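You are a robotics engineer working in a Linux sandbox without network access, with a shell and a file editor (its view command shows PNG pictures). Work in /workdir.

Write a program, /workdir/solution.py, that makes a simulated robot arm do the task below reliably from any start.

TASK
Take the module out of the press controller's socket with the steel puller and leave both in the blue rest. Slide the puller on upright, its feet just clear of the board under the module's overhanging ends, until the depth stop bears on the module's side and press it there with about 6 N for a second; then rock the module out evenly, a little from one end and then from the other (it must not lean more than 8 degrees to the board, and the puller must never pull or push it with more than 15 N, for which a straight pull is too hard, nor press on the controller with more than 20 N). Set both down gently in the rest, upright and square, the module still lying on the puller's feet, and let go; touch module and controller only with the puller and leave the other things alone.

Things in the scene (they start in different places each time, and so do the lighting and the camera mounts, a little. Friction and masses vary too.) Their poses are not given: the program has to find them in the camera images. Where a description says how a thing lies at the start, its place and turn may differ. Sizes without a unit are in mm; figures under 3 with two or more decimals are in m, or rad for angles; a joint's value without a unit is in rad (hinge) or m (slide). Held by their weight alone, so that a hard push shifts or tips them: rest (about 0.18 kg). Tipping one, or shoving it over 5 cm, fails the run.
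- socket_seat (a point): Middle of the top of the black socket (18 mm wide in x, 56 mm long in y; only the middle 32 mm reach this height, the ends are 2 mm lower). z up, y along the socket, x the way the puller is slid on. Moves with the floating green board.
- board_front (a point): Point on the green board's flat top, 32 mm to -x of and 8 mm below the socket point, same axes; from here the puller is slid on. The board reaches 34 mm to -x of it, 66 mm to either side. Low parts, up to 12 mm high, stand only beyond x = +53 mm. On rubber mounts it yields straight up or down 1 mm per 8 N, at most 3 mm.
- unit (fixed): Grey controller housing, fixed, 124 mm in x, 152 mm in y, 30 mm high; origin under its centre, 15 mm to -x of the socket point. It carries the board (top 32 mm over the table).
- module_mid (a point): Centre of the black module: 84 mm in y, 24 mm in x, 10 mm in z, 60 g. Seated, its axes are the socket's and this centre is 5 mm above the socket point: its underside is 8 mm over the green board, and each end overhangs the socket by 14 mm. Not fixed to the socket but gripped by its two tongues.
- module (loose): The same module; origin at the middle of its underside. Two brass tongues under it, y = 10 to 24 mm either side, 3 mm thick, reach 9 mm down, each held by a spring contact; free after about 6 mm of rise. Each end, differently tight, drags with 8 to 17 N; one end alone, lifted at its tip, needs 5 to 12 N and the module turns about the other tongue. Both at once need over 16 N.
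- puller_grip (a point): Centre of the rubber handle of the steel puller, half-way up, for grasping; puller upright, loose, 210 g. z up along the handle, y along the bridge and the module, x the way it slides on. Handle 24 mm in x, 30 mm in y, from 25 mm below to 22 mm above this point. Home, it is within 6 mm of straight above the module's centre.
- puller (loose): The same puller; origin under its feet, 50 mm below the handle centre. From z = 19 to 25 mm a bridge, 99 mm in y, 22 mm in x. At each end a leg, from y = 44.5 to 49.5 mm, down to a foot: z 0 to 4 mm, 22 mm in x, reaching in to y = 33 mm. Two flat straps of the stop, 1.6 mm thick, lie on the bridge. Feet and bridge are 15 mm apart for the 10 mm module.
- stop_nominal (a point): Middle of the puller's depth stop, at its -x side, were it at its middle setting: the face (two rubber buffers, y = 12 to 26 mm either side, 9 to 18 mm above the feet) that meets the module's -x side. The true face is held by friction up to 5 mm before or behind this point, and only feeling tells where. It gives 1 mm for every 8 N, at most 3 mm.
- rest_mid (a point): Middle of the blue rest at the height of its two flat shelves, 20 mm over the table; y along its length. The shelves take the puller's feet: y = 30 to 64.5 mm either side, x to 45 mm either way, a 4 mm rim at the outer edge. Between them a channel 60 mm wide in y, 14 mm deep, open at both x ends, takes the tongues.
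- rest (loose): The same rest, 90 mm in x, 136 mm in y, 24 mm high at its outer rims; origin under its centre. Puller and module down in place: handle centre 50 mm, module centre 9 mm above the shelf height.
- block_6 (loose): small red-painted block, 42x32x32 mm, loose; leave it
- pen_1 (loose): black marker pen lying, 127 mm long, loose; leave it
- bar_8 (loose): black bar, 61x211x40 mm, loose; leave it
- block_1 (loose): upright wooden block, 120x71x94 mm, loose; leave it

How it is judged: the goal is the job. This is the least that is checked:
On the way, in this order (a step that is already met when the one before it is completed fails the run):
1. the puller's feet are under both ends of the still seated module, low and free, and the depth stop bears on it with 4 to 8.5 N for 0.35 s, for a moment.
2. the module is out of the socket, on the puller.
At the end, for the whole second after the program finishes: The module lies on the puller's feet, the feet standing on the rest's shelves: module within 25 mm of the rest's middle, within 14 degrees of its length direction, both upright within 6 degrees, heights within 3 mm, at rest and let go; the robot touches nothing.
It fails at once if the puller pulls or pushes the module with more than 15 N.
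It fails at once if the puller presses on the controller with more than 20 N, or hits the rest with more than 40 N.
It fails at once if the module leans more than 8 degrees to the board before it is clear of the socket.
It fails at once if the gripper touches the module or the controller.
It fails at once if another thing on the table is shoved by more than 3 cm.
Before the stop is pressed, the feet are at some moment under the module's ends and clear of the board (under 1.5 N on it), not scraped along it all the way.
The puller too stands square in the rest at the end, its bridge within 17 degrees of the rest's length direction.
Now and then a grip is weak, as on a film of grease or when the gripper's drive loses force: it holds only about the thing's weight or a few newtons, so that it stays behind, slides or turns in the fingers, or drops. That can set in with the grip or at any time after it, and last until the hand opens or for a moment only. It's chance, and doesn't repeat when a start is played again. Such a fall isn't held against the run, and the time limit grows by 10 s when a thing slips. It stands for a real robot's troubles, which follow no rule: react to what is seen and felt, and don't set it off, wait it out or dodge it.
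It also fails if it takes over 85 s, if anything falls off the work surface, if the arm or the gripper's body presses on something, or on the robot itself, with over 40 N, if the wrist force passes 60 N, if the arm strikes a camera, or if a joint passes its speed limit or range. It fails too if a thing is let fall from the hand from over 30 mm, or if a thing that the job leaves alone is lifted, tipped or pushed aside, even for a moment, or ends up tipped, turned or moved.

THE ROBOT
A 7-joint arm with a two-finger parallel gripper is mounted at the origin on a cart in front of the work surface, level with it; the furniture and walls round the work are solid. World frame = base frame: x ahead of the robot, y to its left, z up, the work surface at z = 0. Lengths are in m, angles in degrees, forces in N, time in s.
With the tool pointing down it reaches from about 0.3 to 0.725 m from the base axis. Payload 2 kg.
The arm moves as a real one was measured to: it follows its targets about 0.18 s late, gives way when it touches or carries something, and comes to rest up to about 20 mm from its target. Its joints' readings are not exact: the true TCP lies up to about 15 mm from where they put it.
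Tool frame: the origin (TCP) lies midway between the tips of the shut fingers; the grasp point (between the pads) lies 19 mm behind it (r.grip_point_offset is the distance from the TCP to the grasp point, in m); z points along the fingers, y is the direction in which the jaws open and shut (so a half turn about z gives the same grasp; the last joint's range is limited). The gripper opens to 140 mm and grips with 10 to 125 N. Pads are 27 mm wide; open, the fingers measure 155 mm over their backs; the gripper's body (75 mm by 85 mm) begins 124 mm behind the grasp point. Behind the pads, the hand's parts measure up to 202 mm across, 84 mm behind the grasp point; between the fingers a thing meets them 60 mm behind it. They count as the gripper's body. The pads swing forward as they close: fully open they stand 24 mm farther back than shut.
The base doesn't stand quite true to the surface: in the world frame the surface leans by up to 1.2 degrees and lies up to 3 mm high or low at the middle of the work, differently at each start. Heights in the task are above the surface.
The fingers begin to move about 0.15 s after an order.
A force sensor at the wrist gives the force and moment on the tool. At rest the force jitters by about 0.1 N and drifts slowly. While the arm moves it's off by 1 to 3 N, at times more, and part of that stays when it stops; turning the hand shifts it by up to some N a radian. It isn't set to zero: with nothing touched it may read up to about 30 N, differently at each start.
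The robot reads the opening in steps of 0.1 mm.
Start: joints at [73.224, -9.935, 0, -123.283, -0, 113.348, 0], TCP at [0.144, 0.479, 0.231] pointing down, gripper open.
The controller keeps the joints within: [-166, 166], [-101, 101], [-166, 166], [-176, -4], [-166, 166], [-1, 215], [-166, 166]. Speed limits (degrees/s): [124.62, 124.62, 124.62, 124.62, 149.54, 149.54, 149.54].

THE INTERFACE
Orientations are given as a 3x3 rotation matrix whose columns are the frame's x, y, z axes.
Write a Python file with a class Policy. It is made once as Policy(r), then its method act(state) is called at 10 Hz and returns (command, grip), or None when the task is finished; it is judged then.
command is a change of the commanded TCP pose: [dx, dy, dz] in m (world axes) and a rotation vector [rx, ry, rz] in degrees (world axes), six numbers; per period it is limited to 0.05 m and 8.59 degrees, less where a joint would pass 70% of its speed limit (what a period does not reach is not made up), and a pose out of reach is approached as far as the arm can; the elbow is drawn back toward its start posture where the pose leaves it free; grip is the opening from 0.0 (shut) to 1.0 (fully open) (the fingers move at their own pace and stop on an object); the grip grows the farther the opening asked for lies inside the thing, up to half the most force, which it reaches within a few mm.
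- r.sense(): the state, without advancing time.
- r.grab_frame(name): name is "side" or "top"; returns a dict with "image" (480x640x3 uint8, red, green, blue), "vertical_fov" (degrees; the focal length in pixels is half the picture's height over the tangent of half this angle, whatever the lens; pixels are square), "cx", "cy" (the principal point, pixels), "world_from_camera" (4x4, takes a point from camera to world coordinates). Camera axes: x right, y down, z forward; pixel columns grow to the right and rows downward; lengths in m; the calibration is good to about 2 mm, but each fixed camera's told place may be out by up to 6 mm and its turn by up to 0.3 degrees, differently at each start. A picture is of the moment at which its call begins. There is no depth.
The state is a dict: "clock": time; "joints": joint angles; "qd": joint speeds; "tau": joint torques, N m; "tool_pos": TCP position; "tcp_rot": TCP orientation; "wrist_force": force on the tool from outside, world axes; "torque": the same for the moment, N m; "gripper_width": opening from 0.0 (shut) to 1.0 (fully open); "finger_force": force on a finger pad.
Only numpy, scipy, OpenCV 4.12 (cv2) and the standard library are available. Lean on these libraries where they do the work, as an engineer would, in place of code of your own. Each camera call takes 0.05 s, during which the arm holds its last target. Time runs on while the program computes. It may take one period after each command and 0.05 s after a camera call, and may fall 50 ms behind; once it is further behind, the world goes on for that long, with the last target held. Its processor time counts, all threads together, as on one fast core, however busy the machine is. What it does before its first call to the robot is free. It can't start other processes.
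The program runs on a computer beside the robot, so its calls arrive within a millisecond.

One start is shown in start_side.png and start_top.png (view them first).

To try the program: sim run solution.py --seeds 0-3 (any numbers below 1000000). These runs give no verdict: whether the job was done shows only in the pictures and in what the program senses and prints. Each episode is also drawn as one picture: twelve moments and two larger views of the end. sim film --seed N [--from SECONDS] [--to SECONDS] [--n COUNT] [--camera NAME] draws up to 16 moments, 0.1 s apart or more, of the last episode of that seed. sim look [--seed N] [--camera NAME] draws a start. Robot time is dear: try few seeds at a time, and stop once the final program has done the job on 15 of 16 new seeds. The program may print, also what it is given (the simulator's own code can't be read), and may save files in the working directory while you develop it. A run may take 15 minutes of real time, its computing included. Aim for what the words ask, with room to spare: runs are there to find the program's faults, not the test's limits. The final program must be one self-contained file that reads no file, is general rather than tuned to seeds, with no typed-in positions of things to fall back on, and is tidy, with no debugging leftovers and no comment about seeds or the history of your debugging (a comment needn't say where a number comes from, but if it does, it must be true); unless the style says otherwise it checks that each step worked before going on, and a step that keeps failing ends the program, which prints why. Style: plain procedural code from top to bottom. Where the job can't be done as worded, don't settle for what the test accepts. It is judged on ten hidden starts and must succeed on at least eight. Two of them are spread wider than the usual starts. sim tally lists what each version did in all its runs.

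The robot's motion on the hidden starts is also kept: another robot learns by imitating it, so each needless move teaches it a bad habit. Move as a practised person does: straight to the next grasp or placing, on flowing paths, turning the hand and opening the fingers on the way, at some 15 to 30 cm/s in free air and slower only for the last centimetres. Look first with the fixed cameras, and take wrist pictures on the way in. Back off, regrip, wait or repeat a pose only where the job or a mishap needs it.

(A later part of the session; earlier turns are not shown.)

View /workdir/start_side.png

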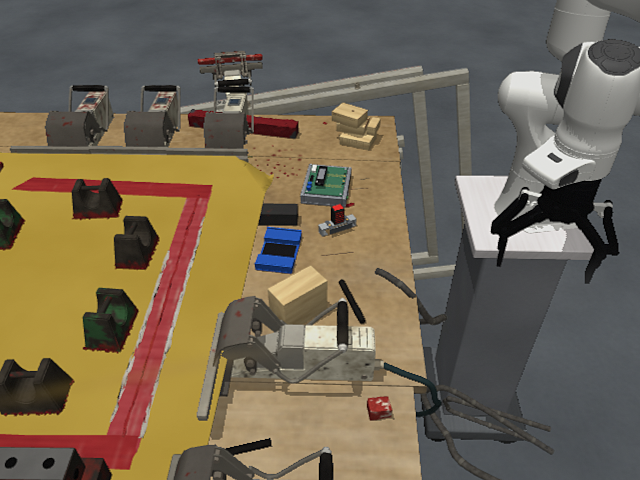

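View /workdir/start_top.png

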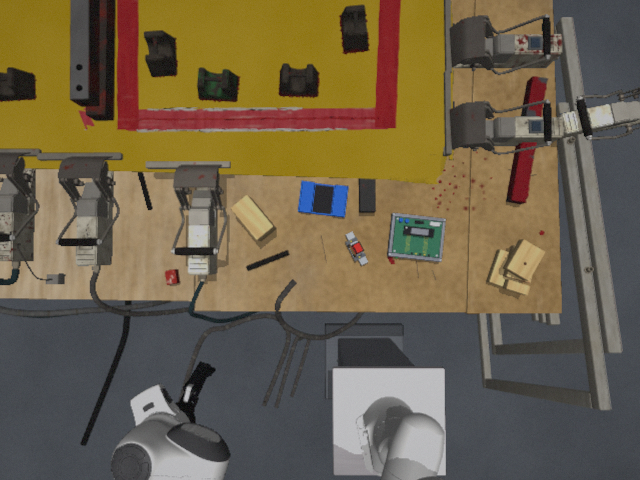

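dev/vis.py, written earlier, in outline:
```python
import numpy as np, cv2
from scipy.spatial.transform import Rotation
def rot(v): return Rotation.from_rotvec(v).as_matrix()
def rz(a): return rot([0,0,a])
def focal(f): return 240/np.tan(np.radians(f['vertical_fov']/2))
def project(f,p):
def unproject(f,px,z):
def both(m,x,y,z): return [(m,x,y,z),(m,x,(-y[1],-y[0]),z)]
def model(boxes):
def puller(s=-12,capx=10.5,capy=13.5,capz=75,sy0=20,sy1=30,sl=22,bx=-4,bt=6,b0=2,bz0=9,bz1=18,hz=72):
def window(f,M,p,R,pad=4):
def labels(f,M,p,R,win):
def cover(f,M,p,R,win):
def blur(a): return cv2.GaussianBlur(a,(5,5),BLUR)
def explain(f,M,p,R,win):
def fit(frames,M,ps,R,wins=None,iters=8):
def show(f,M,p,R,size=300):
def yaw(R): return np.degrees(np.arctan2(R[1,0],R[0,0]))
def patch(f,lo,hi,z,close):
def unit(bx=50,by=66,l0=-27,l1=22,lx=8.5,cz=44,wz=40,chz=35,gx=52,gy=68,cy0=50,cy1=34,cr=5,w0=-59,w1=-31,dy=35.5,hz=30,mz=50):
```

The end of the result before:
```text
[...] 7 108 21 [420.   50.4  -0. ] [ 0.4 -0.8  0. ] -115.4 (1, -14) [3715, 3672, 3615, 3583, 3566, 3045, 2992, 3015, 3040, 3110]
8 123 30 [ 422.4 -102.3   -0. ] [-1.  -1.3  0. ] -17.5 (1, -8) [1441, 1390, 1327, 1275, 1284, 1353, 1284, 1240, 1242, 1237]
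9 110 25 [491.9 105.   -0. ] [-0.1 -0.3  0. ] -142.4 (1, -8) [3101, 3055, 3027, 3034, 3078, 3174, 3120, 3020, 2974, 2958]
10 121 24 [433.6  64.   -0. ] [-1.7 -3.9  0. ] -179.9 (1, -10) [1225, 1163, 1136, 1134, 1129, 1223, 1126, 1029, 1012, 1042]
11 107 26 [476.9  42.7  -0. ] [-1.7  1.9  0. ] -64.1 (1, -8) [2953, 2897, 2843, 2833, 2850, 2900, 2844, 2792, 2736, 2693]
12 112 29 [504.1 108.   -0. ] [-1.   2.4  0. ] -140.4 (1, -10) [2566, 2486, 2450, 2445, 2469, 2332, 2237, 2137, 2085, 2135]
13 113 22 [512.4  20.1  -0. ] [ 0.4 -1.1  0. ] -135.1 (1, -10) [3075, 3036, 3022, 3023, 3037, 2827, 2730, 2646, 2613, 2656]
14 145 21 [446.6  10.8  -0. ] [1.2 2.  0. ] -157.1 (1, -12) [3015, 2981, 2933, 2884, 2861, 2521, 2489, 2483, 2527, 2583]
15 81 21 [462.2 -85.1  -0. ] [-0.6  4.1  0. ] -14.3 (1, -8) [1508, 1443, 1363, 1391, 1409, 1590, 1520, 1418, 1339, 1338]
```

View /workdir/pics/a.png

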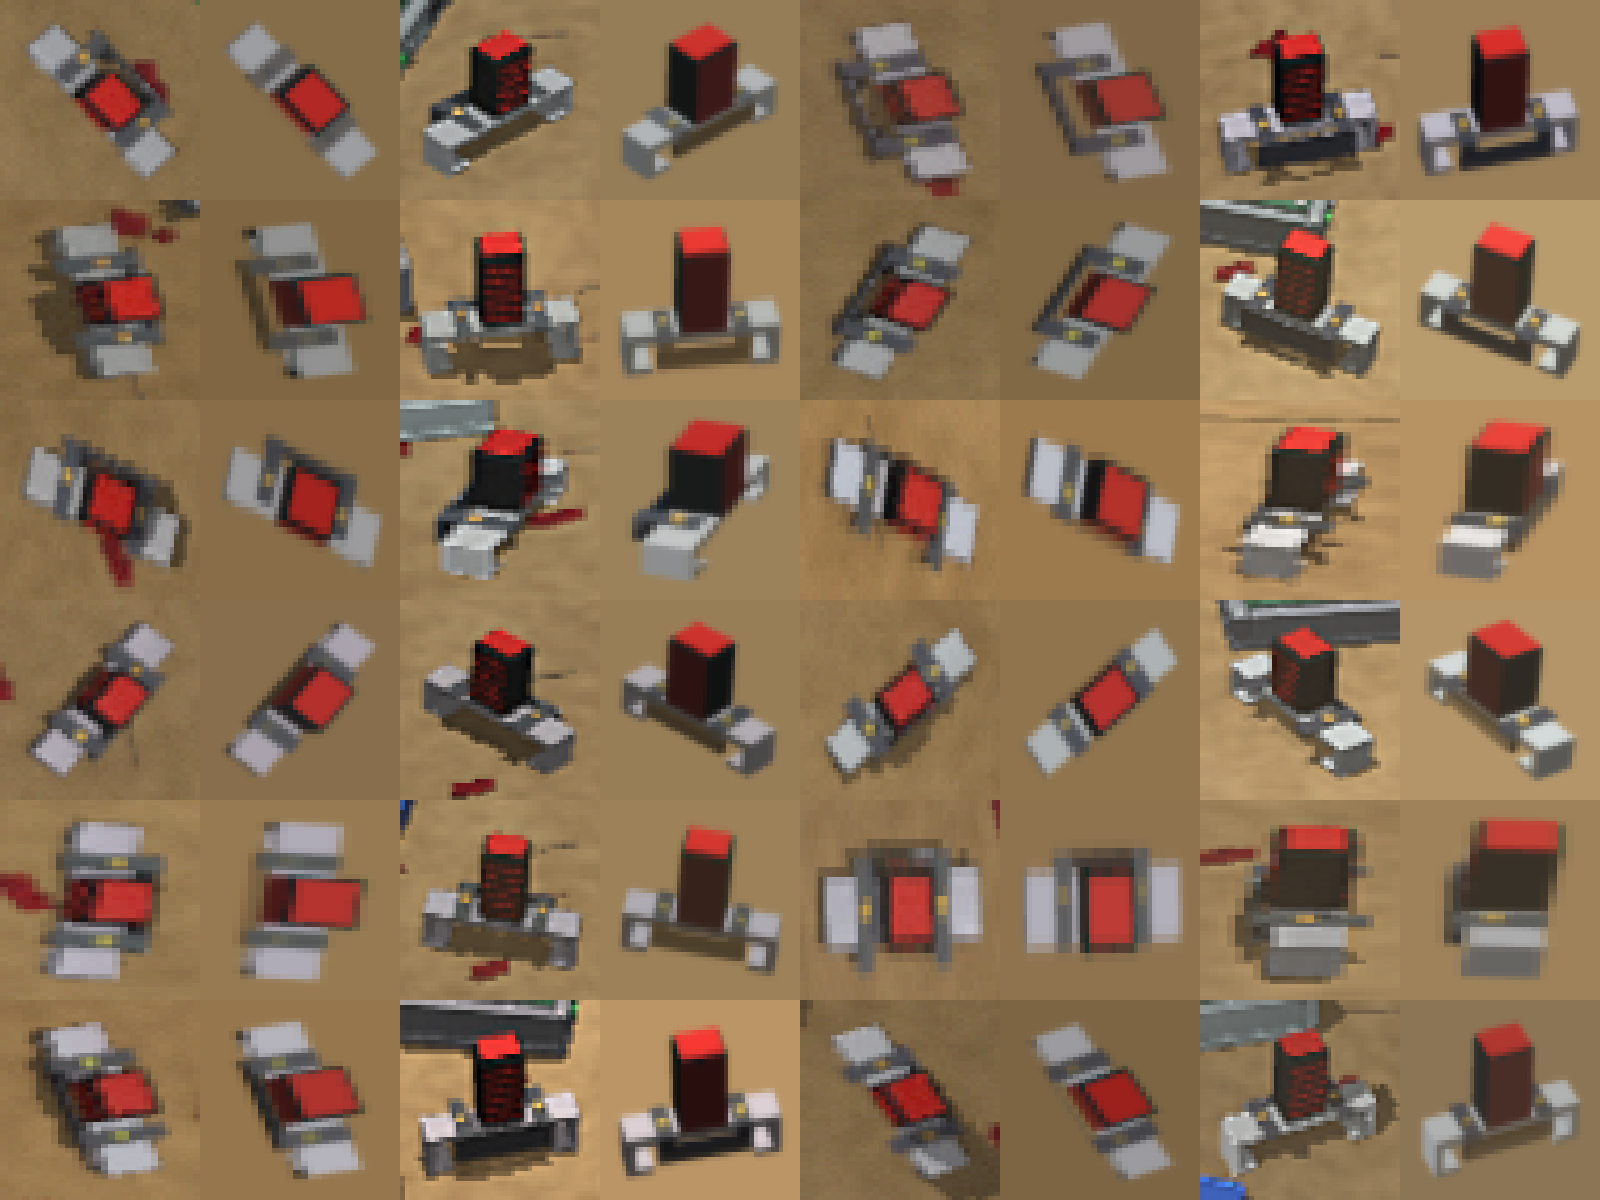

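```bash
cd /workdir; cat >> dev/vis.py <<'E'
COL.update(foot=(90,90,92),shadow=(85,68,45),hang=(60,60,66))
PP=dict(capx=10,capy=13,capz=73,sy0=20,sy1=30,sl=22,bx=-4,bt=6,b0=2,bz0=9,bz1=18,hz=72,by=25,br=2.5,bh=28,bary=30,hx=12,hy=15,bw=11,bl=49.5,btop=25,k=0)
def puller(s=-12,sun=None,**kw):
    P=dict(PP,**kw);globals().update({'_'+a:b for a,b in P.items()})
    big=both('steel',(-_bw,_bw),(44.5,_bl),(0.01,19))+[('bar',(s-_bt,s-_b0),(-_bary,_bary),(_bz0,_bz1)),('steel',(-_bw,_bw),(-_bl,_bl),(19,_btop)),('rubber',(-_hx,_hx),(-_hy,_hy),(25.02,_hz))]
    x=_bx+_k*(s+12)/4
    M=model(both('foot',(-11,11),(33,44.5),(0,4))+big+both('bar',(s-_bt,s-_b0),(_sy0,_sy1),(18,25))+
     both('strap',(s-_bt,s+_sl),(_sy0,_sy1),(25,26.6))+both('brass',(x-_br,x+_br),(_by-_br,_by+_br),(25.01,_bh))+[('red',(-_capx,_capx),(-_capy,_capy),(_hz,_capz))])
    if sun is not None:
        q=model(big)['quads'].copy();q[...,:2]+=q[...,2:]*sun;q[...,2]=0;n=len(q)
        for a,b in dict(quads=q,normals=np.tile([0,0,1.],(n,1)),labels=np.full(n,len(M['colours'])+1),centres=q.mean(1),level=np.full(n,-1.),colours=[COL['shadow']]).items(): M[a]=np.concatenate([M[a],b])
    return M
E
cat > dev/t3.py <<'E'
import sys,pickle,time;sys.path.insert(0,'dev')
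from vis import *
import vis
from multiprocessing import Pool
np.set_printoptions(precision=2,suppress=True,linewidth=160)
res=pickle.load(open('data/ur.pkl','rb'))
F=[];S=[]
for i in range(16):
    fr=pickle.load(open(f'data/s{i}.pkl','rb'))[0];F.append([fr['top'][0],fr['side'][0]])
    a,b,R,s=res[i,'p']
    if i==0:R=rz(np.pi)@R;s=-16
    S.append(dict(ps=[a,b],R=R,s=s,sun=np.zeros(2),wins=[window(f,puller(),q,R) for f,q in zip(F[i],(a,b))]))
def cost(i,st,P,**o):
    st=dict(st,**o);M=puller(st['s'],st['sun'],**P);return sum(explain(f,M,p,st['R'],w)[3] for f,p,w in zip(F[i],st['ps'],st['wins']))
def upd(a):
    i,st,P,it=a
    g=np.arange(-3,4)*.2 if it==0 else np.arange(-1,2)*.07
    st['sun']=min((st['sun']+[x,y] for x in g for y in g),key=lambda u:cost(i,st,P,sun=u))
    st['s']=min((np.clip(st['s']+d,-17,-7) for d in (-2,-1,-.5,0,.5,1,2)),key=lambda u:cost(i,st,P,s=u))
    st['ps'],st['R'],c=fit(F[i],puller(st['s'],st['sun'],**P),st['ps'],st['R'],st['wins'],5);return st
def tot(a): return sum(cost(i,a[0][i],a[1]) for i in range(16))
P=dict(PP)
with Pool(4) as pool:
  for it in range(7):
    S=pool.map(upd,[(i,S[i],P,it) for i in range(16)]);best=tot((S,P))
    for k in P:
        if k in('btop',):continue
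        c=[dict(P,**{k:round(P[k]+d,2)}) for d in (-1,-.3,.3,1)];v=pool.map(tot,[(S,x) for x in c])
        if min(v)<best:best=min(v);P=c[int(np.argmin(v))]
    print(it,best,P,flush=True)
pickle.dump((S,P),open('data/pfit.pkl','wb'));out=[]
for b in (.3,.4,.5,.6): vis.BLUR=b;print(b,tot((S,P)))
vis.BLUR=.5
for i,st in enumerate(S):
    print(i,st['s'],st['R'][:2,:2]@st['sun'],round(yaw(st['R'])))
    out.append(np.hstack([show(f,puller(st['s'],st['sun'],**P),p,st['R'],200) for f,p in zip(F[i],st['ps'])]))
cv2.imwrite('pics/a.png',np.hstack([np.vstack(out[:8]),np.vstack(out[8:])]))
E
time OMP_NUM_THREADS=1 python3 dev/t3.py
```

View /workdir/pics/a.png

```text
0 27355.473662245724 {'capx': 9, 'capy': 12, 'capz': 72.7, 'sy0': 19.7, 'sy1': 29.7, 'sl': 23, 'bx': -3, 'bt': 7, 'b0': 1, 'bz0': 10, 'bz1': 19, 'hz': 71, 'by': 24.7, 'br': 1.5, 'bh': 29, 'bary': 31, 'hx': 11, 'hy': 14, 'bw': 10.7, 'bl': 49.2, 'btop': 25, 'k': 1}
1 25892.775743181595 {'capx': 8.7, 'capy': 12, 'capz': 72.4, 'sy0': 19.4, 'sy1': 29.7, 'sl': 24, 'bx': -2, 'bt': 8, 'b0': 0, 'bz0': 11, 'bz1': 20, 'hz': 70, 'by': 24.7, 'br': 1.8, 'bh': 29.3, 'bary': 30.7, 'hx': 11, 'hy': 14, 'bw': 10.4, 'bl': 49.2, 'btop': 25, 'k': 2}
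2 25359.113887831423 {'capx': 8.7, 'capy': 12, 'capz': 72.1, 'sy0': 19.4, 'sy1': 29.7, 'sl': 25, 'bx': -2, 'bt': 8, 'b0': 0, 'bz0': 10.7, 'bz1': 21, 'hz': 70, 'by': 24.7, 'br': 2.1, 'bh': 29.0, 'bary': 31.0, 'hx': 11, 'hy': 14, 'bw': 10.4, 'bl': 48.9, 'btop': 25, 'k': 3}
3 25139.890355967484 {'capx': 8.7, 'capy': 12, 'capz': 71.8, 'sy0': 19.4, 'sy1': 29.7, 'sl': 26, 'bx': -2.3, 'bt': 8, 'b0': 1, 'bz0': 10.4, 'bz1': 21.3, 'hz': 69.7, 'by': 24.7, 'br': 2.1, 'bh': 28.7, 'bary': 31.0, 'hx': 11, 'hy': 14, 'bw': 10.4, 'bl': 48.9, 'btop': 25, 'k': 4}
4 25046.905372614838 {'capx': 8.7, 'capy': 12, 'capz': 71.8, 'sy0': 19.4, 'sy1': 29.7, 'sl': 26.3, 'bx': -3.3, 'bt': 8, 'b0': 1, 'bz0': 10.4, 'bz1': 21.3, 'hz': 69.4, 'by': 25.0, 'br': 2.1, 'bh': 29.0, 'bary': 31.0, 'hx': 11, 'hy': 14, 'bw': 10.4, 'bl': 48.9, 'btop': 25, 'k': 4.3}
5 25007.194428520328 {'capx': 8.7, 'capy': 12, 'capz': 71.8, 'sy0': 19.4, 'sy1': 29.7, 'sl': 26.6, 'bx': -3.3, 'bt': 8, 'b0': 1, 'bz0': 10.4, 'bz1': 21.6, 'hz': 69.4, 'by': 25.0, 'br': 2.1, 'bh': 29.0, 'bary': 30.7, 'hx': 11, 'hy': 14, 'bw': 10.4, 'bl': 48.9, 'btop': 25, 'k': 4.3}
6 24991.72688253763 {'capx': 8.7, 'capy': 12, 'capz': 71.8, 'sy0': 19.4, 'sy1': 29.7, 'sl': 26.6, 'bx': -3.3, 'bt': 8, 'b0': 1, 'bz0': 10.1, 'bz1': 21.3, 'hz': 69.4, 'by': 25.0, 'br': 2.1, 'bh': 29.0, 'bary': 30.7, 'hx': 11, 'hy': 14, 'bw': 10.4, 'bl': 48.9, 'btop': 25, 'k': 4.3}
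0.3 25703.04251355807
0.4 25239.169301758924
0.5 24991.72688253763
0.6 25526.051779183552
0 -17.0 [-0.01 -0.28] 132
1 -8.5 [-0.16  0.18] -81
2 -12.5 [ 0.02 -0.51] 160
3 -7.0 [-0.08 -0.19] -130
4 -7 [-0.15 -0.59] -97
5 -8.5 [0.11 0.17] -77
6 -15.5 [-0.35 -0.03] -73
7 -12.5 [-0.06 -0.12] -115
8 -10.5 [-0.22  0.63] -17
9 -9.5 [-0.29 -0.06] -142
10 -8.5 [0.07 0.13] -179
11 -8 [-0.65 -0.69] -65
12 -7.5 [0.   0.11] -140
13 -7.5 [0.05 0.15] -135
14 -13.5 [0.25 0.11] -157
15 -8.5 [0.18 0.16] -14

real	0m16.157s
user	0m53.613s
sys	0m0.286s
```

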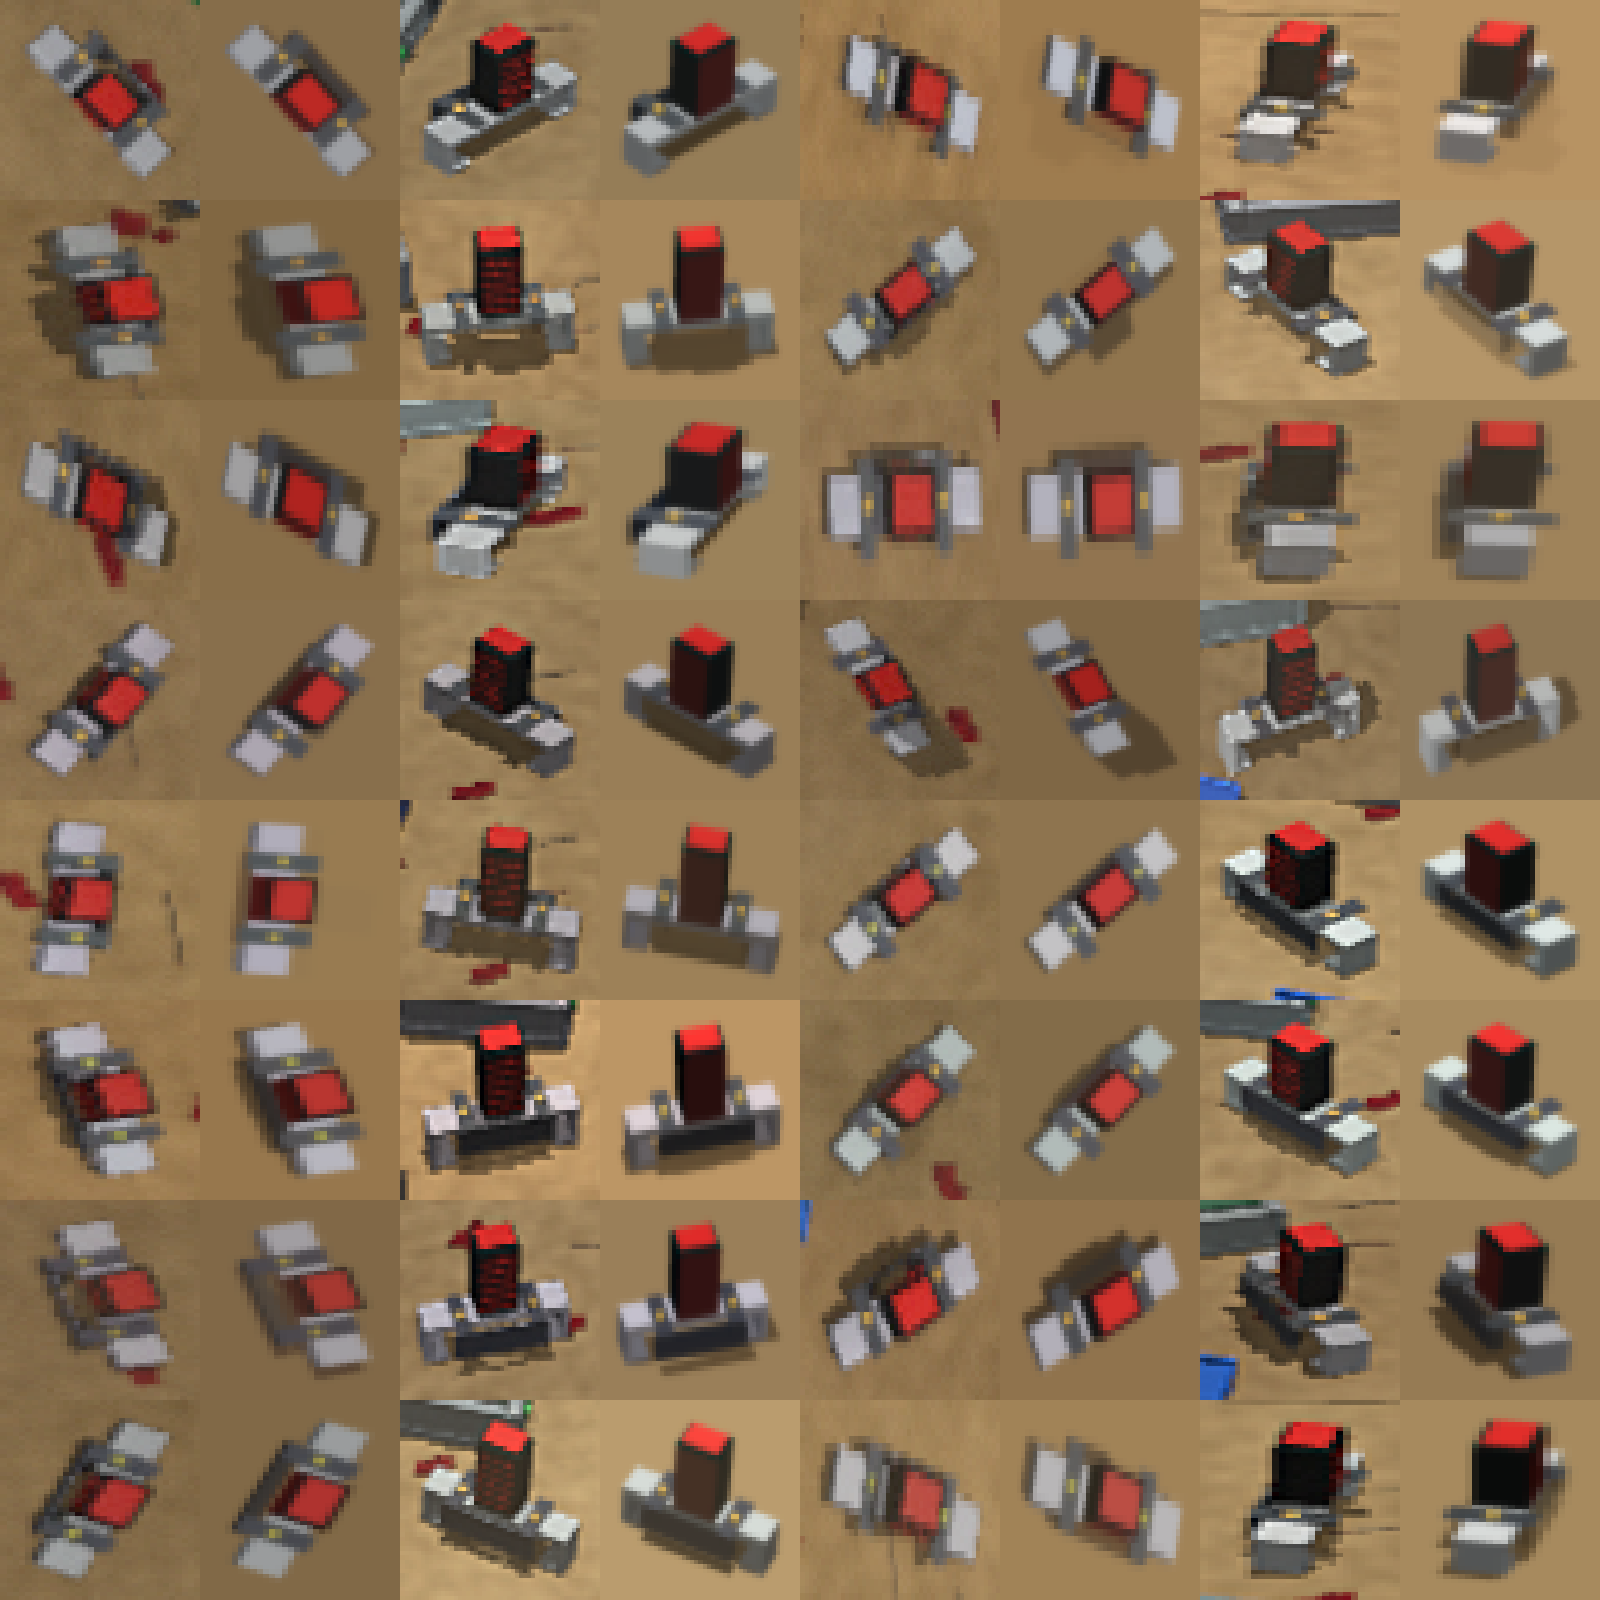

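```bash
cd /workdir; cat >> dev/vis.py <<'E'
PP.update({'capx': 8.7, 'capy': 12, 'capz': 71.8, 'sy0': 19.4, 'sy1': 29.7, 'sl': 26.6, 'bx': -3.3, 'bt': 8, 'b0': 1, 'bz0': 10.1, 'bz1': 20, 'hz': 69.4, 'by': 25.0, 'br': 2.1, 'bh': 29.0, 'bary': 30.7, 'hx': 11, 'hy': 14, 'bw': 10.4, 'bl': 48.9, 'btop': 25, 'k': 4})
def explain(f,M,p,R,win):
    lo,hi=win;I=f['image'][lo[1]:hi[1],lo[0]:hi[0]].reshape(-1,3).astype(np.float32)
    A=blur(cover(f,M,p,R,win)).reshape(len(I),-1)
    bg=np.median(I[A[:,0]>.99],axis=0)
    prior=np.vstack([bg,M['colours']*bg.mean()/108]);c=prior;n=len(c)
    t=np.zeros(n);t[1:len(M['names'])+1]=[m in('bar','strap','foot','steel') or (m=='rubber' and k>1) for m,k in M['names']]
    tie=100*(np.diag(t)-np.outer(t,t)/max(t.sum(),1))
    for sc in (60,25,20):
        r=I-A@c;w=1/(1+(r*r).sum(1)/sc**2)
        Aw=A.T*w;H=Aw@A+.3*np.eye(n);g=Aw@I+.3*prior;m=g.mean(1,keepdims=True)
        c=np.linalg.solve(H,m)+np.linalg.solve(H+tie,g-m)
    r=I-A@c;e=(r*r).sum(1)/20**2;ch=r-r.mean(1,keepdims=True);e=e+CW*(ch*ch).sum(1)/20**2
    return c.astype(np.float32),r,1/(1+e),np.log1p(e).sum()
CW=3
E
python3 - <<'E'
s=open('/workdir/dev/t3.py').read()
s=s.replace("P=dict(PP)\n","""P=dict(PP)
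def flip(a):
    i,st,P=a;o=[]
    for fl in (0,1):
        u=dict(st,R=rz(np.pi*fl)@st['R'],sun=st['sun']*(1-2*fl))
        u['s']=min(range(-17,-6,2),key=lambda k:cost(i,u,P,s=k))
        for k in (0,1): u=upd((i,u,P,k))
        o.append((cost(i,u,P),u,cost(i,u,P,sun=np.zeros(2)),cost(i,u,P,sun=None)))
    print(i,[(int(c),u['s'],round(yaw(u['R'])),int(d),int(e)) for c,u,d,e in o],flush=True);return min(o,key=lambda a:a[0])[1]
""").replace("    S=pool.map(upd","    if it in(0,3,6): S=[flip((i,S[i],P)) for i in range(16)]\n    S=pool.map(upd").replace("(i,S[i],P,it)","(i,S[i],P,1)").replace("u['s'],round","float(u['s']),round")
open('/workdir/dev/t3.py','w').write(s)
E
time OMP_NUM_THREADS=1 python3 dev/t3.py | tail -58
```

View /workdir/pics/a.png

```text
1 28632.749966236624 {'capx': 8.7, 'capy': 12, 'capz': 71.8, 'sy0': 19.7, 'sy1': 29.7, 'sl': 26.9, 'bx': -3.6, 'bt': 8, 'b0': 1.6, 'bz0': 10.1, 'bz1': 22, 'hz': 69.7, 'by': 25.0, 'br': 2.1, 'bh': 28.3, 'bary': 30.7, 'hx': 11, 'hy': 14, 'bw': 10.4, 'bl': 48.9, 'btop': 25, 'k': 3.7}
2 28607.34058572465 {'capx': 8.7, 'capy': 12, 'capz': 71.8, 'sy0': 19.7, 'sy1': 29.7, 'sl': 26.9, 'bx': -3.6, 'bt': 8, 'b0': 1.9, 'bz0': 10.1, 'bz1': 23, 'hz': 69.7, 'by': 25.0, 'br': 2.1, 'bh': 28.3, 'bary': 30.7, 'hx': 11, 'hy': 14, 'bw': 10.4, 'bl': 48.9, 'btop': 25, 'k': 3.7}
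0 [(1568, -17.0, 132, 1670, 1856), (2086, -7.0, -48, 2151, 2168)]
1 [(1724, -10.0, 100, 2132, 2516), (1920, -7.0, -80, 2202, 2445)]
2 [(1760, -12.5, 160, 1927, 1956), (2068, -7.0, -20, 2221, 2224)]
3 [(1304, -11.5, 50, 1306, 1717), (1457, -7.0, -129, 1484, 1627)]
4 [(1509, -12.5, 83, 1542, 1932), (1798, -7.0, -97, 1834, 1921)]
5 [(2902, -8.0, -77, 3082, 3382), (3326, -8.0, 103, 3453, 4016)]
6 [(1469, -15.5, -73, 1585, 1690), (1926, -7.0, 107, 1983, 2409)]
7 [(2448, -12.0, -115, 2456, 2733), (2740, -7.0, 65, 2833, 3407)]
8 [(1124, -7.0, 162, 1140, 1212), (1331, -9.0, -17, 1372, 1392)]
9 [(2618, -8.5, 38, 2856, 2954), (2955, -7.0, -142, 3147, 3142)]
10 [(927, -8.5, -179, 1036, 1072), (1118, -8.0, 1, 1304, 1340)]
11 [(2490, -9.0, 116, 2941, 3128), (2810, -7.0, -64, 3158, 3156)]
12 [(1524, -7.5, -140, 1585, 1746), (1858, -9.0, 40, 1945, 2243)]
13 [(2215, -7.0, -135, 2323, 2565), (2470, -9.0, 45, 2606, 2998)]
14 [(1901, -13.5, -157, 2348, 2511), (2331, -7.0, 23, 2892, 3041)]
15 [(1115, -9.0, 165, 1231, 1335), (1330, -8.0, -14, 1430, 1451)]
3 28557.84525858739 {'capx': 8.7, 'capy': 12, 'capz': 71.8, 'sy0': 19.7, 'sy1': 29.7, 'sl': 26.9, 'bx': -3.9, 'bt': 7.7, 'b0': 2.2, 'bz0': 9.8, 'bz1': 24, 'hz': 69.7, 'by': 25.0, 'br': 2.1, 'bh': 28.3, 'bary': 30.7, 'hx': 11, 'hy': 14, 'bw': 10.4, 'bl': 48.9, 'btop': 25, 'k': 4.0}
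4 28564.596500409752 {'capx': 8.7, 'capy': 12, 'capz': 71.8, 'sy0': 19.7, 'sy1': 29.7, 'sl': 26.6, 'bx': -3.9, 'bt': 7.7, 'b0': 2.2, 'bz0': 9.8, 'bz1': 24, 'hz': 69.7, 'by': 25.0, 'br': 2.1, 'bh': 28.3, 'bary': 30.7, 'hx': 11, 'hy': 14, 'bw': 10.4, 'bl': 48.9, 'btop': 25, 'k': 4.0}
5 28566.175861040014 {'capx': 8.7, 'capy': 12, 'capz': 71.8, 'sy0': 19.7, 'sy1': 29.7, 'sl': 26.9, 'bx': -3.9, 'bt': 7.7, 'b0': 2.2, 'bz0': 9.8, 'bz1': 24, 'hz': 69.4, 'by': 25.0, 'br': 2.1, 'bh': 28.3, 'bary': 30.7, 'hx': 11, 'hy': 14, 'bw': 10.4, 'bl': 48.9, 'btop': 25, 'k': 4.0}
0 [(1564, -17.0, 132, 1671, 1859), (2079, -7.0, -48, 2145, 2161)]
1 [(1712, -10.0, 100, 2122, 2505), (1916, -7.0, -80, 2205, 2445)]
2 [(1760, -12.5, 160, 1931, 1961), (2063, -7.0, -20, 2217, 2220)]
3 [(1296, -11.5, 50, 1299, 1711), (1439, -7.0, -129, 1468, 1613)]
4 [(1501, -12.5, 83, 1535, 1925), (1787, -7.0, -97, 1821, 1910)]
5 [(2894, -8.5, -77, 3080, 3359), (3332, -8.0, 103, 3463, 4028)]
6 [(1473, -15.5, -73, 1593, 1710), (1919, -7.0, 107, 1981, 2403)]
7 [(2448, -12.0, -115, 2459, 2738), (2740, -7.0, 65, 2833, 3407)]
8 [(1124, -7.0, 163, 1140, 1213), (1326, -9.5, -17, 1368, 1389)]
9 [(2606, -8.5, 38, 2852, 2951), (2952, -7.5, -142, 3144, 3138)]
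10 [(925, -8.5, -179, 1033, 1066), (1115, -8.0, 1, 1299, 1337)]
11 [(2487, -9.0, 116, 2941, 3128), (2812, -7.0, -64, 3165, 3162)]
12 [(1527, -7.5, -140, 1598, 1752), (1860, -9.0, 40, 1951, 2249)]
13 [(2214, -7.0, -135, 2333, 2573), (2468, -9.0, 45, 2611, 3003)]
14 [(1903, -13.5, -157, 2362, 2525), (2325, -7.0, 23, 2883, 3033)]
15 [(1114, -9.0, 165, 1231, 1334), (1331, -8.0, -14, 1425, 1448)]
6 28559.07903200905 {'capx': 8.7, 'capy': 12, 'capz': 71.5, 'sy0': 19.7, 'sy1': 29.7, 'sl': 26.6, 'bx': -3.9, 'bt': 7.7, 'b0': 2.2, 'bz0': 9.8, 'bz1': 24, 'hz': 69.1, 'by': 25.0, 'br': 2.1, 'bh': 28.3, 'bary': 30.7, 'hx': 11, 'hy': 14, 'bw': 10.4, 'bl': 48.9, 'btop': 25, 'k': 4.0}
0.3 29334.03403080279
0.4 28761.473333241367
0.5 28559.07903200905
0.6 29383.327175330498
0 -17 [-0.01 -0.28] 132
1 -10 [-0.23  0.16] 100
2 -12.5 [ 0.02 -0.51] 160
3 -11.5 [ 0.05 -0.04] 50
4 -12.5 [-0.08 -0.06] 83
5 -8.5 [0.1  0.17] -77
6 -15.5 [-0.28 -0.01] -73
7 -12 [ 0.06 -0.03] -115
8 -7 [-0.    0.22] 163
9 -8.5 [-0.29 -0.06] 38
10 -8.5 [0.07 0.2 ] -179
11 -9 [-0.67 -0.63] 116
12 -7.5 [0.02 0.09] -140
13 -7 [0.05 0.15] -135
14 -13.5 [0.25 0.11] -157
15 -9 [0.   0.28] 165

real	0m52.020s
user	1m27.221s
sys	0m0.326s
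```

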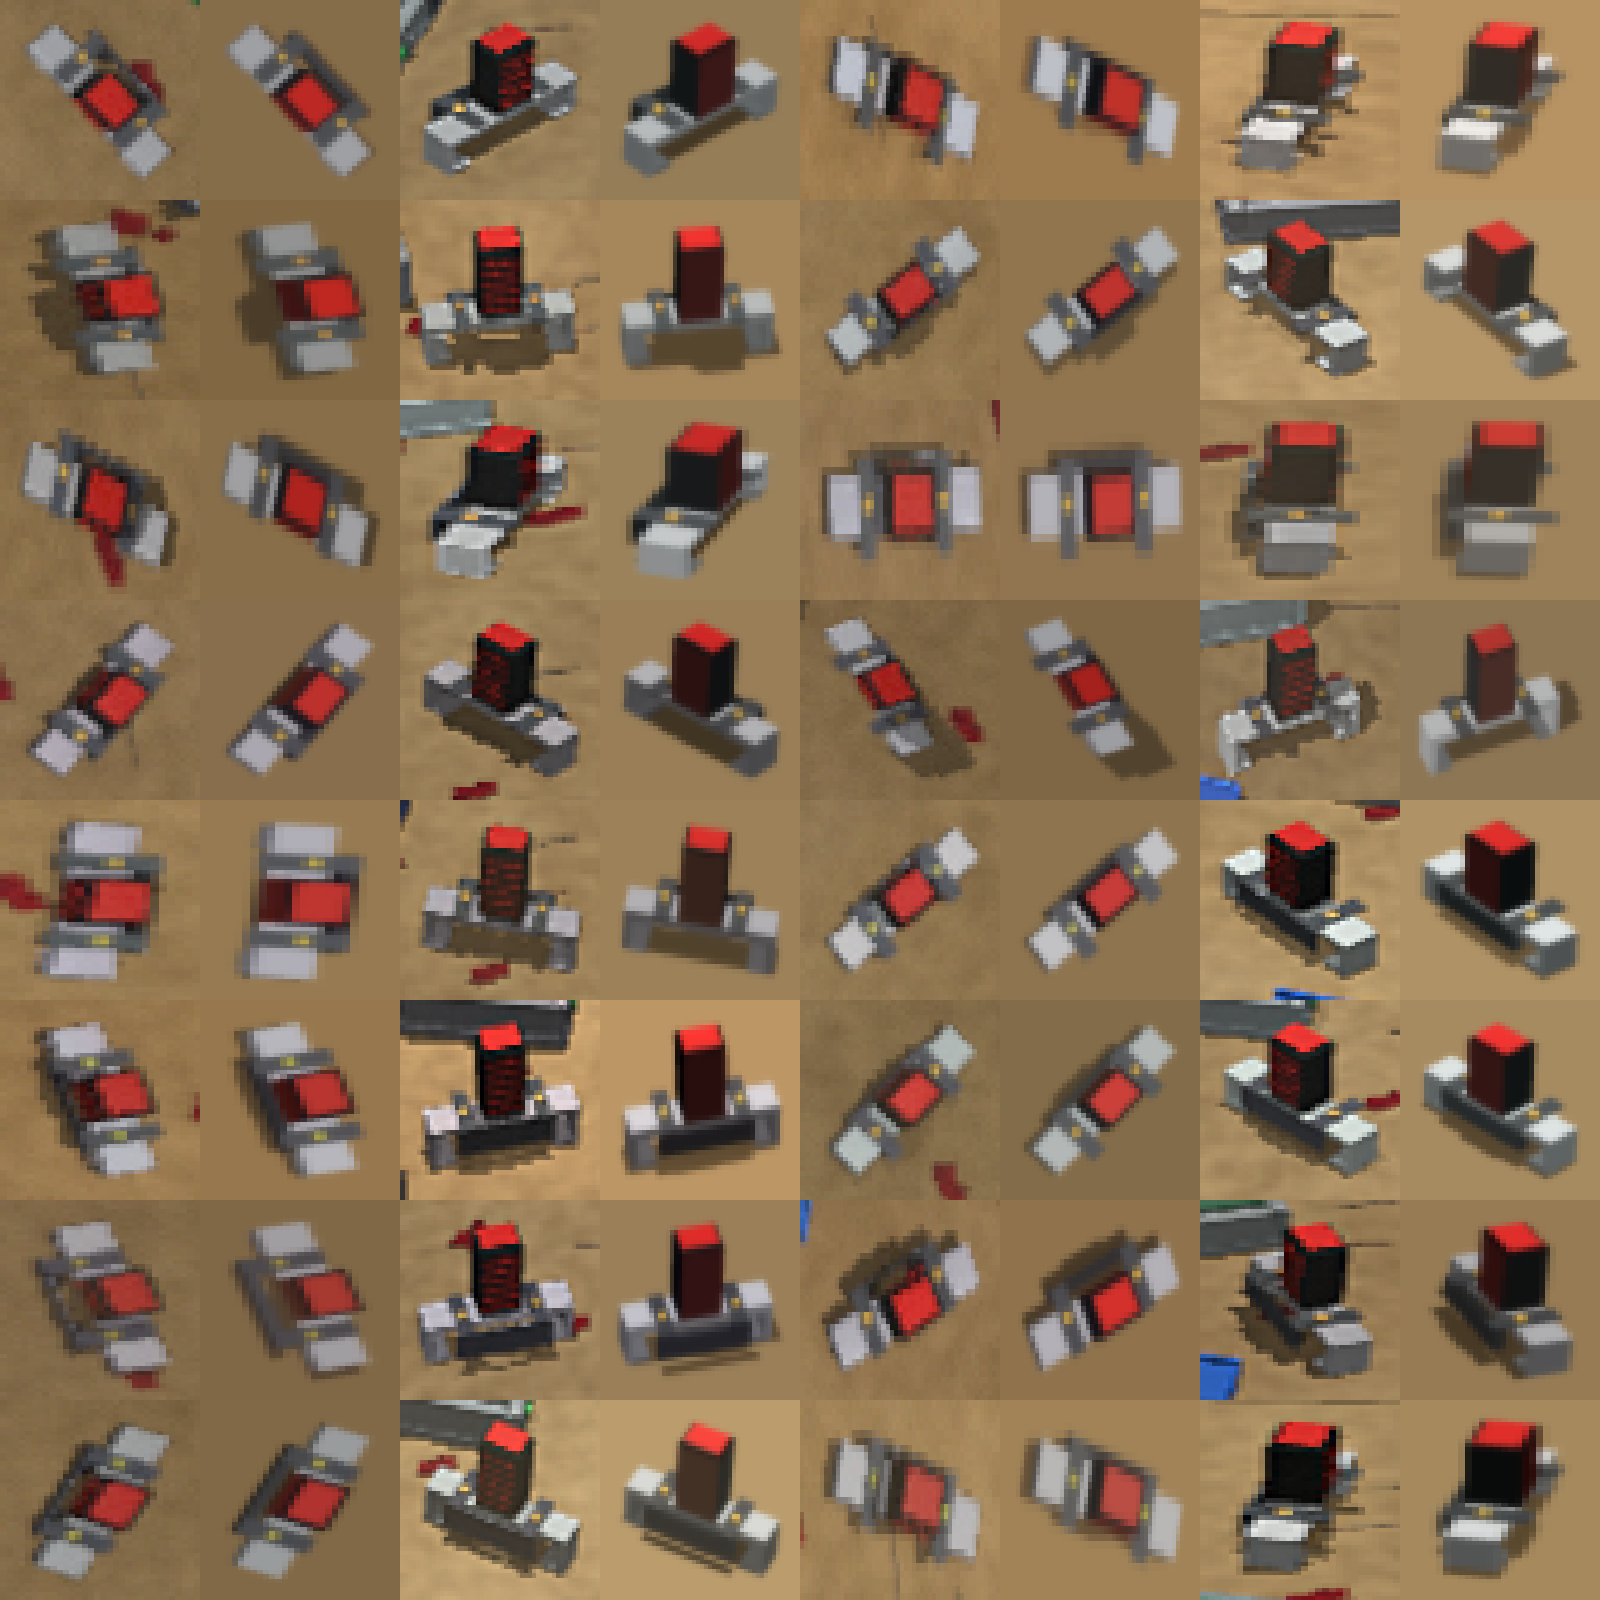

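```bash
cd /workdir; cat dev/vis.py > dev/e1.py; cat >> dev/e1.py <<'E'
import pickle
DOWN=np.diag([1.,-1,-1])
def rv(R): return Rotation.from_matrix(R).as_rotvec()
class Policy:
    def __init__(s,r):
        s.r=r;s.st=r.sense();s.p=s.st['tool_pos'].copy();s.R=s.st['tcp_rot'].copy();s.g=1;s.log=[];s.pics=[];s.tag='';s.gen=s.main()
    def act(s,st):
        s.st=st;return next(s.gen,None)
    def cmd(s,p,R):
        c=np.r_[p-s.p,np.degrees(rv(R@s.R.T))];s.p=p;s.R=R;s.log.append(dict(s.st,cp=p,cR=R,tag=s.tag));yield c,s.g
    def snap(s): s.pics.append(([s.r.grab_frame(n) for n in('top','side')],s.r.sense()))
    def hold(s,n):
        for i in range(n): yield from s.cmd(s.p,s.R)
    def main(s):
        s.snap();_,p,a=spot_puller(s.pics[0][0][0])[0];a=a-np.pi/2
        p0=s.p;a0=np.radians(yaw(s.R));s.g=.5
        for t in np.linspace(0,1,30):
            u=t*t*(3-2*t);yield from s.cmd(p0+(p+[0,0,.11]-p0)*u,rz(a0+(a-a0)*u)@DOWN)
        yield from s.hold(10);s.snap()
        for ax in range(3):
            for d,n in ((1,20),(0,5),(-1,20),(0,5)):
                for i in range(n): yield from s.cmd(s.p+np.eye(3)[ax]*.001*d,s.R)
                if d==0:s.snap()
        for d,n in ((1,12),(-1,24),(1,12),(0,5)):
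            for i in range(n): yield from s.cmd(s.p,rot([np.radians(.5*d),0,0])@s.R)
        pickle.dump((s.log,s.pics),open('/workdir/data/e1_%.3f.pkl'%s.pics[0][0][0]['world_from_camera'][0,3],'wb'))
E
sim run dev/e1.py --seeds 0-1; python3 -c "import matplotlib; print(matplotlib.__version__)"; ls data pics
```

```text
seed 0: ran (26.4 s)
  peaks (forces smoothed over 0.04 s; joint_speed as a share of its limit): {'wrist_N': 0.84, 'joint_speed': 0.21}
seed 1: ran (26.4 s)
  peaks (forces smoothed over 0.04 s; joint_speed as a share of its limit): {'wrist_N': 0.97, 'joint_speed': 0.26}
seed 0 drawn, picture: /workdir/pics/film_18_0.png
seed 1 drawn, picture: /workdir/pics/film_18_1.png
2 run
data:
e1_0.460.pkl
e1_0.482.pkl
pfit.pkl
s0.pkl
s1.pkl
s10.pkl
s11.pkl
s12.pkl
s13.pkl
s14.pkl
s15.pkl
s2.pkl
s3.pkl
s4.pkl
s5.pkl
s6.pkl
s7.pkl
s8.pkl
s9.pkl
ur.pkl

pics:
a.png
b.png
film_18_0.png
film_18_1.png
look_1.png
m_side.png
m_top.png
z_p.png
z_u.png
Traceback (most recent call last):
  File "<string>", line 1, in <module>
    import matplotlib; print(matplotlib.__version__)
    ^^^^^^^^^^^^^^^^^
ModuleNotFoundError: No module named 'matplotlib'
```

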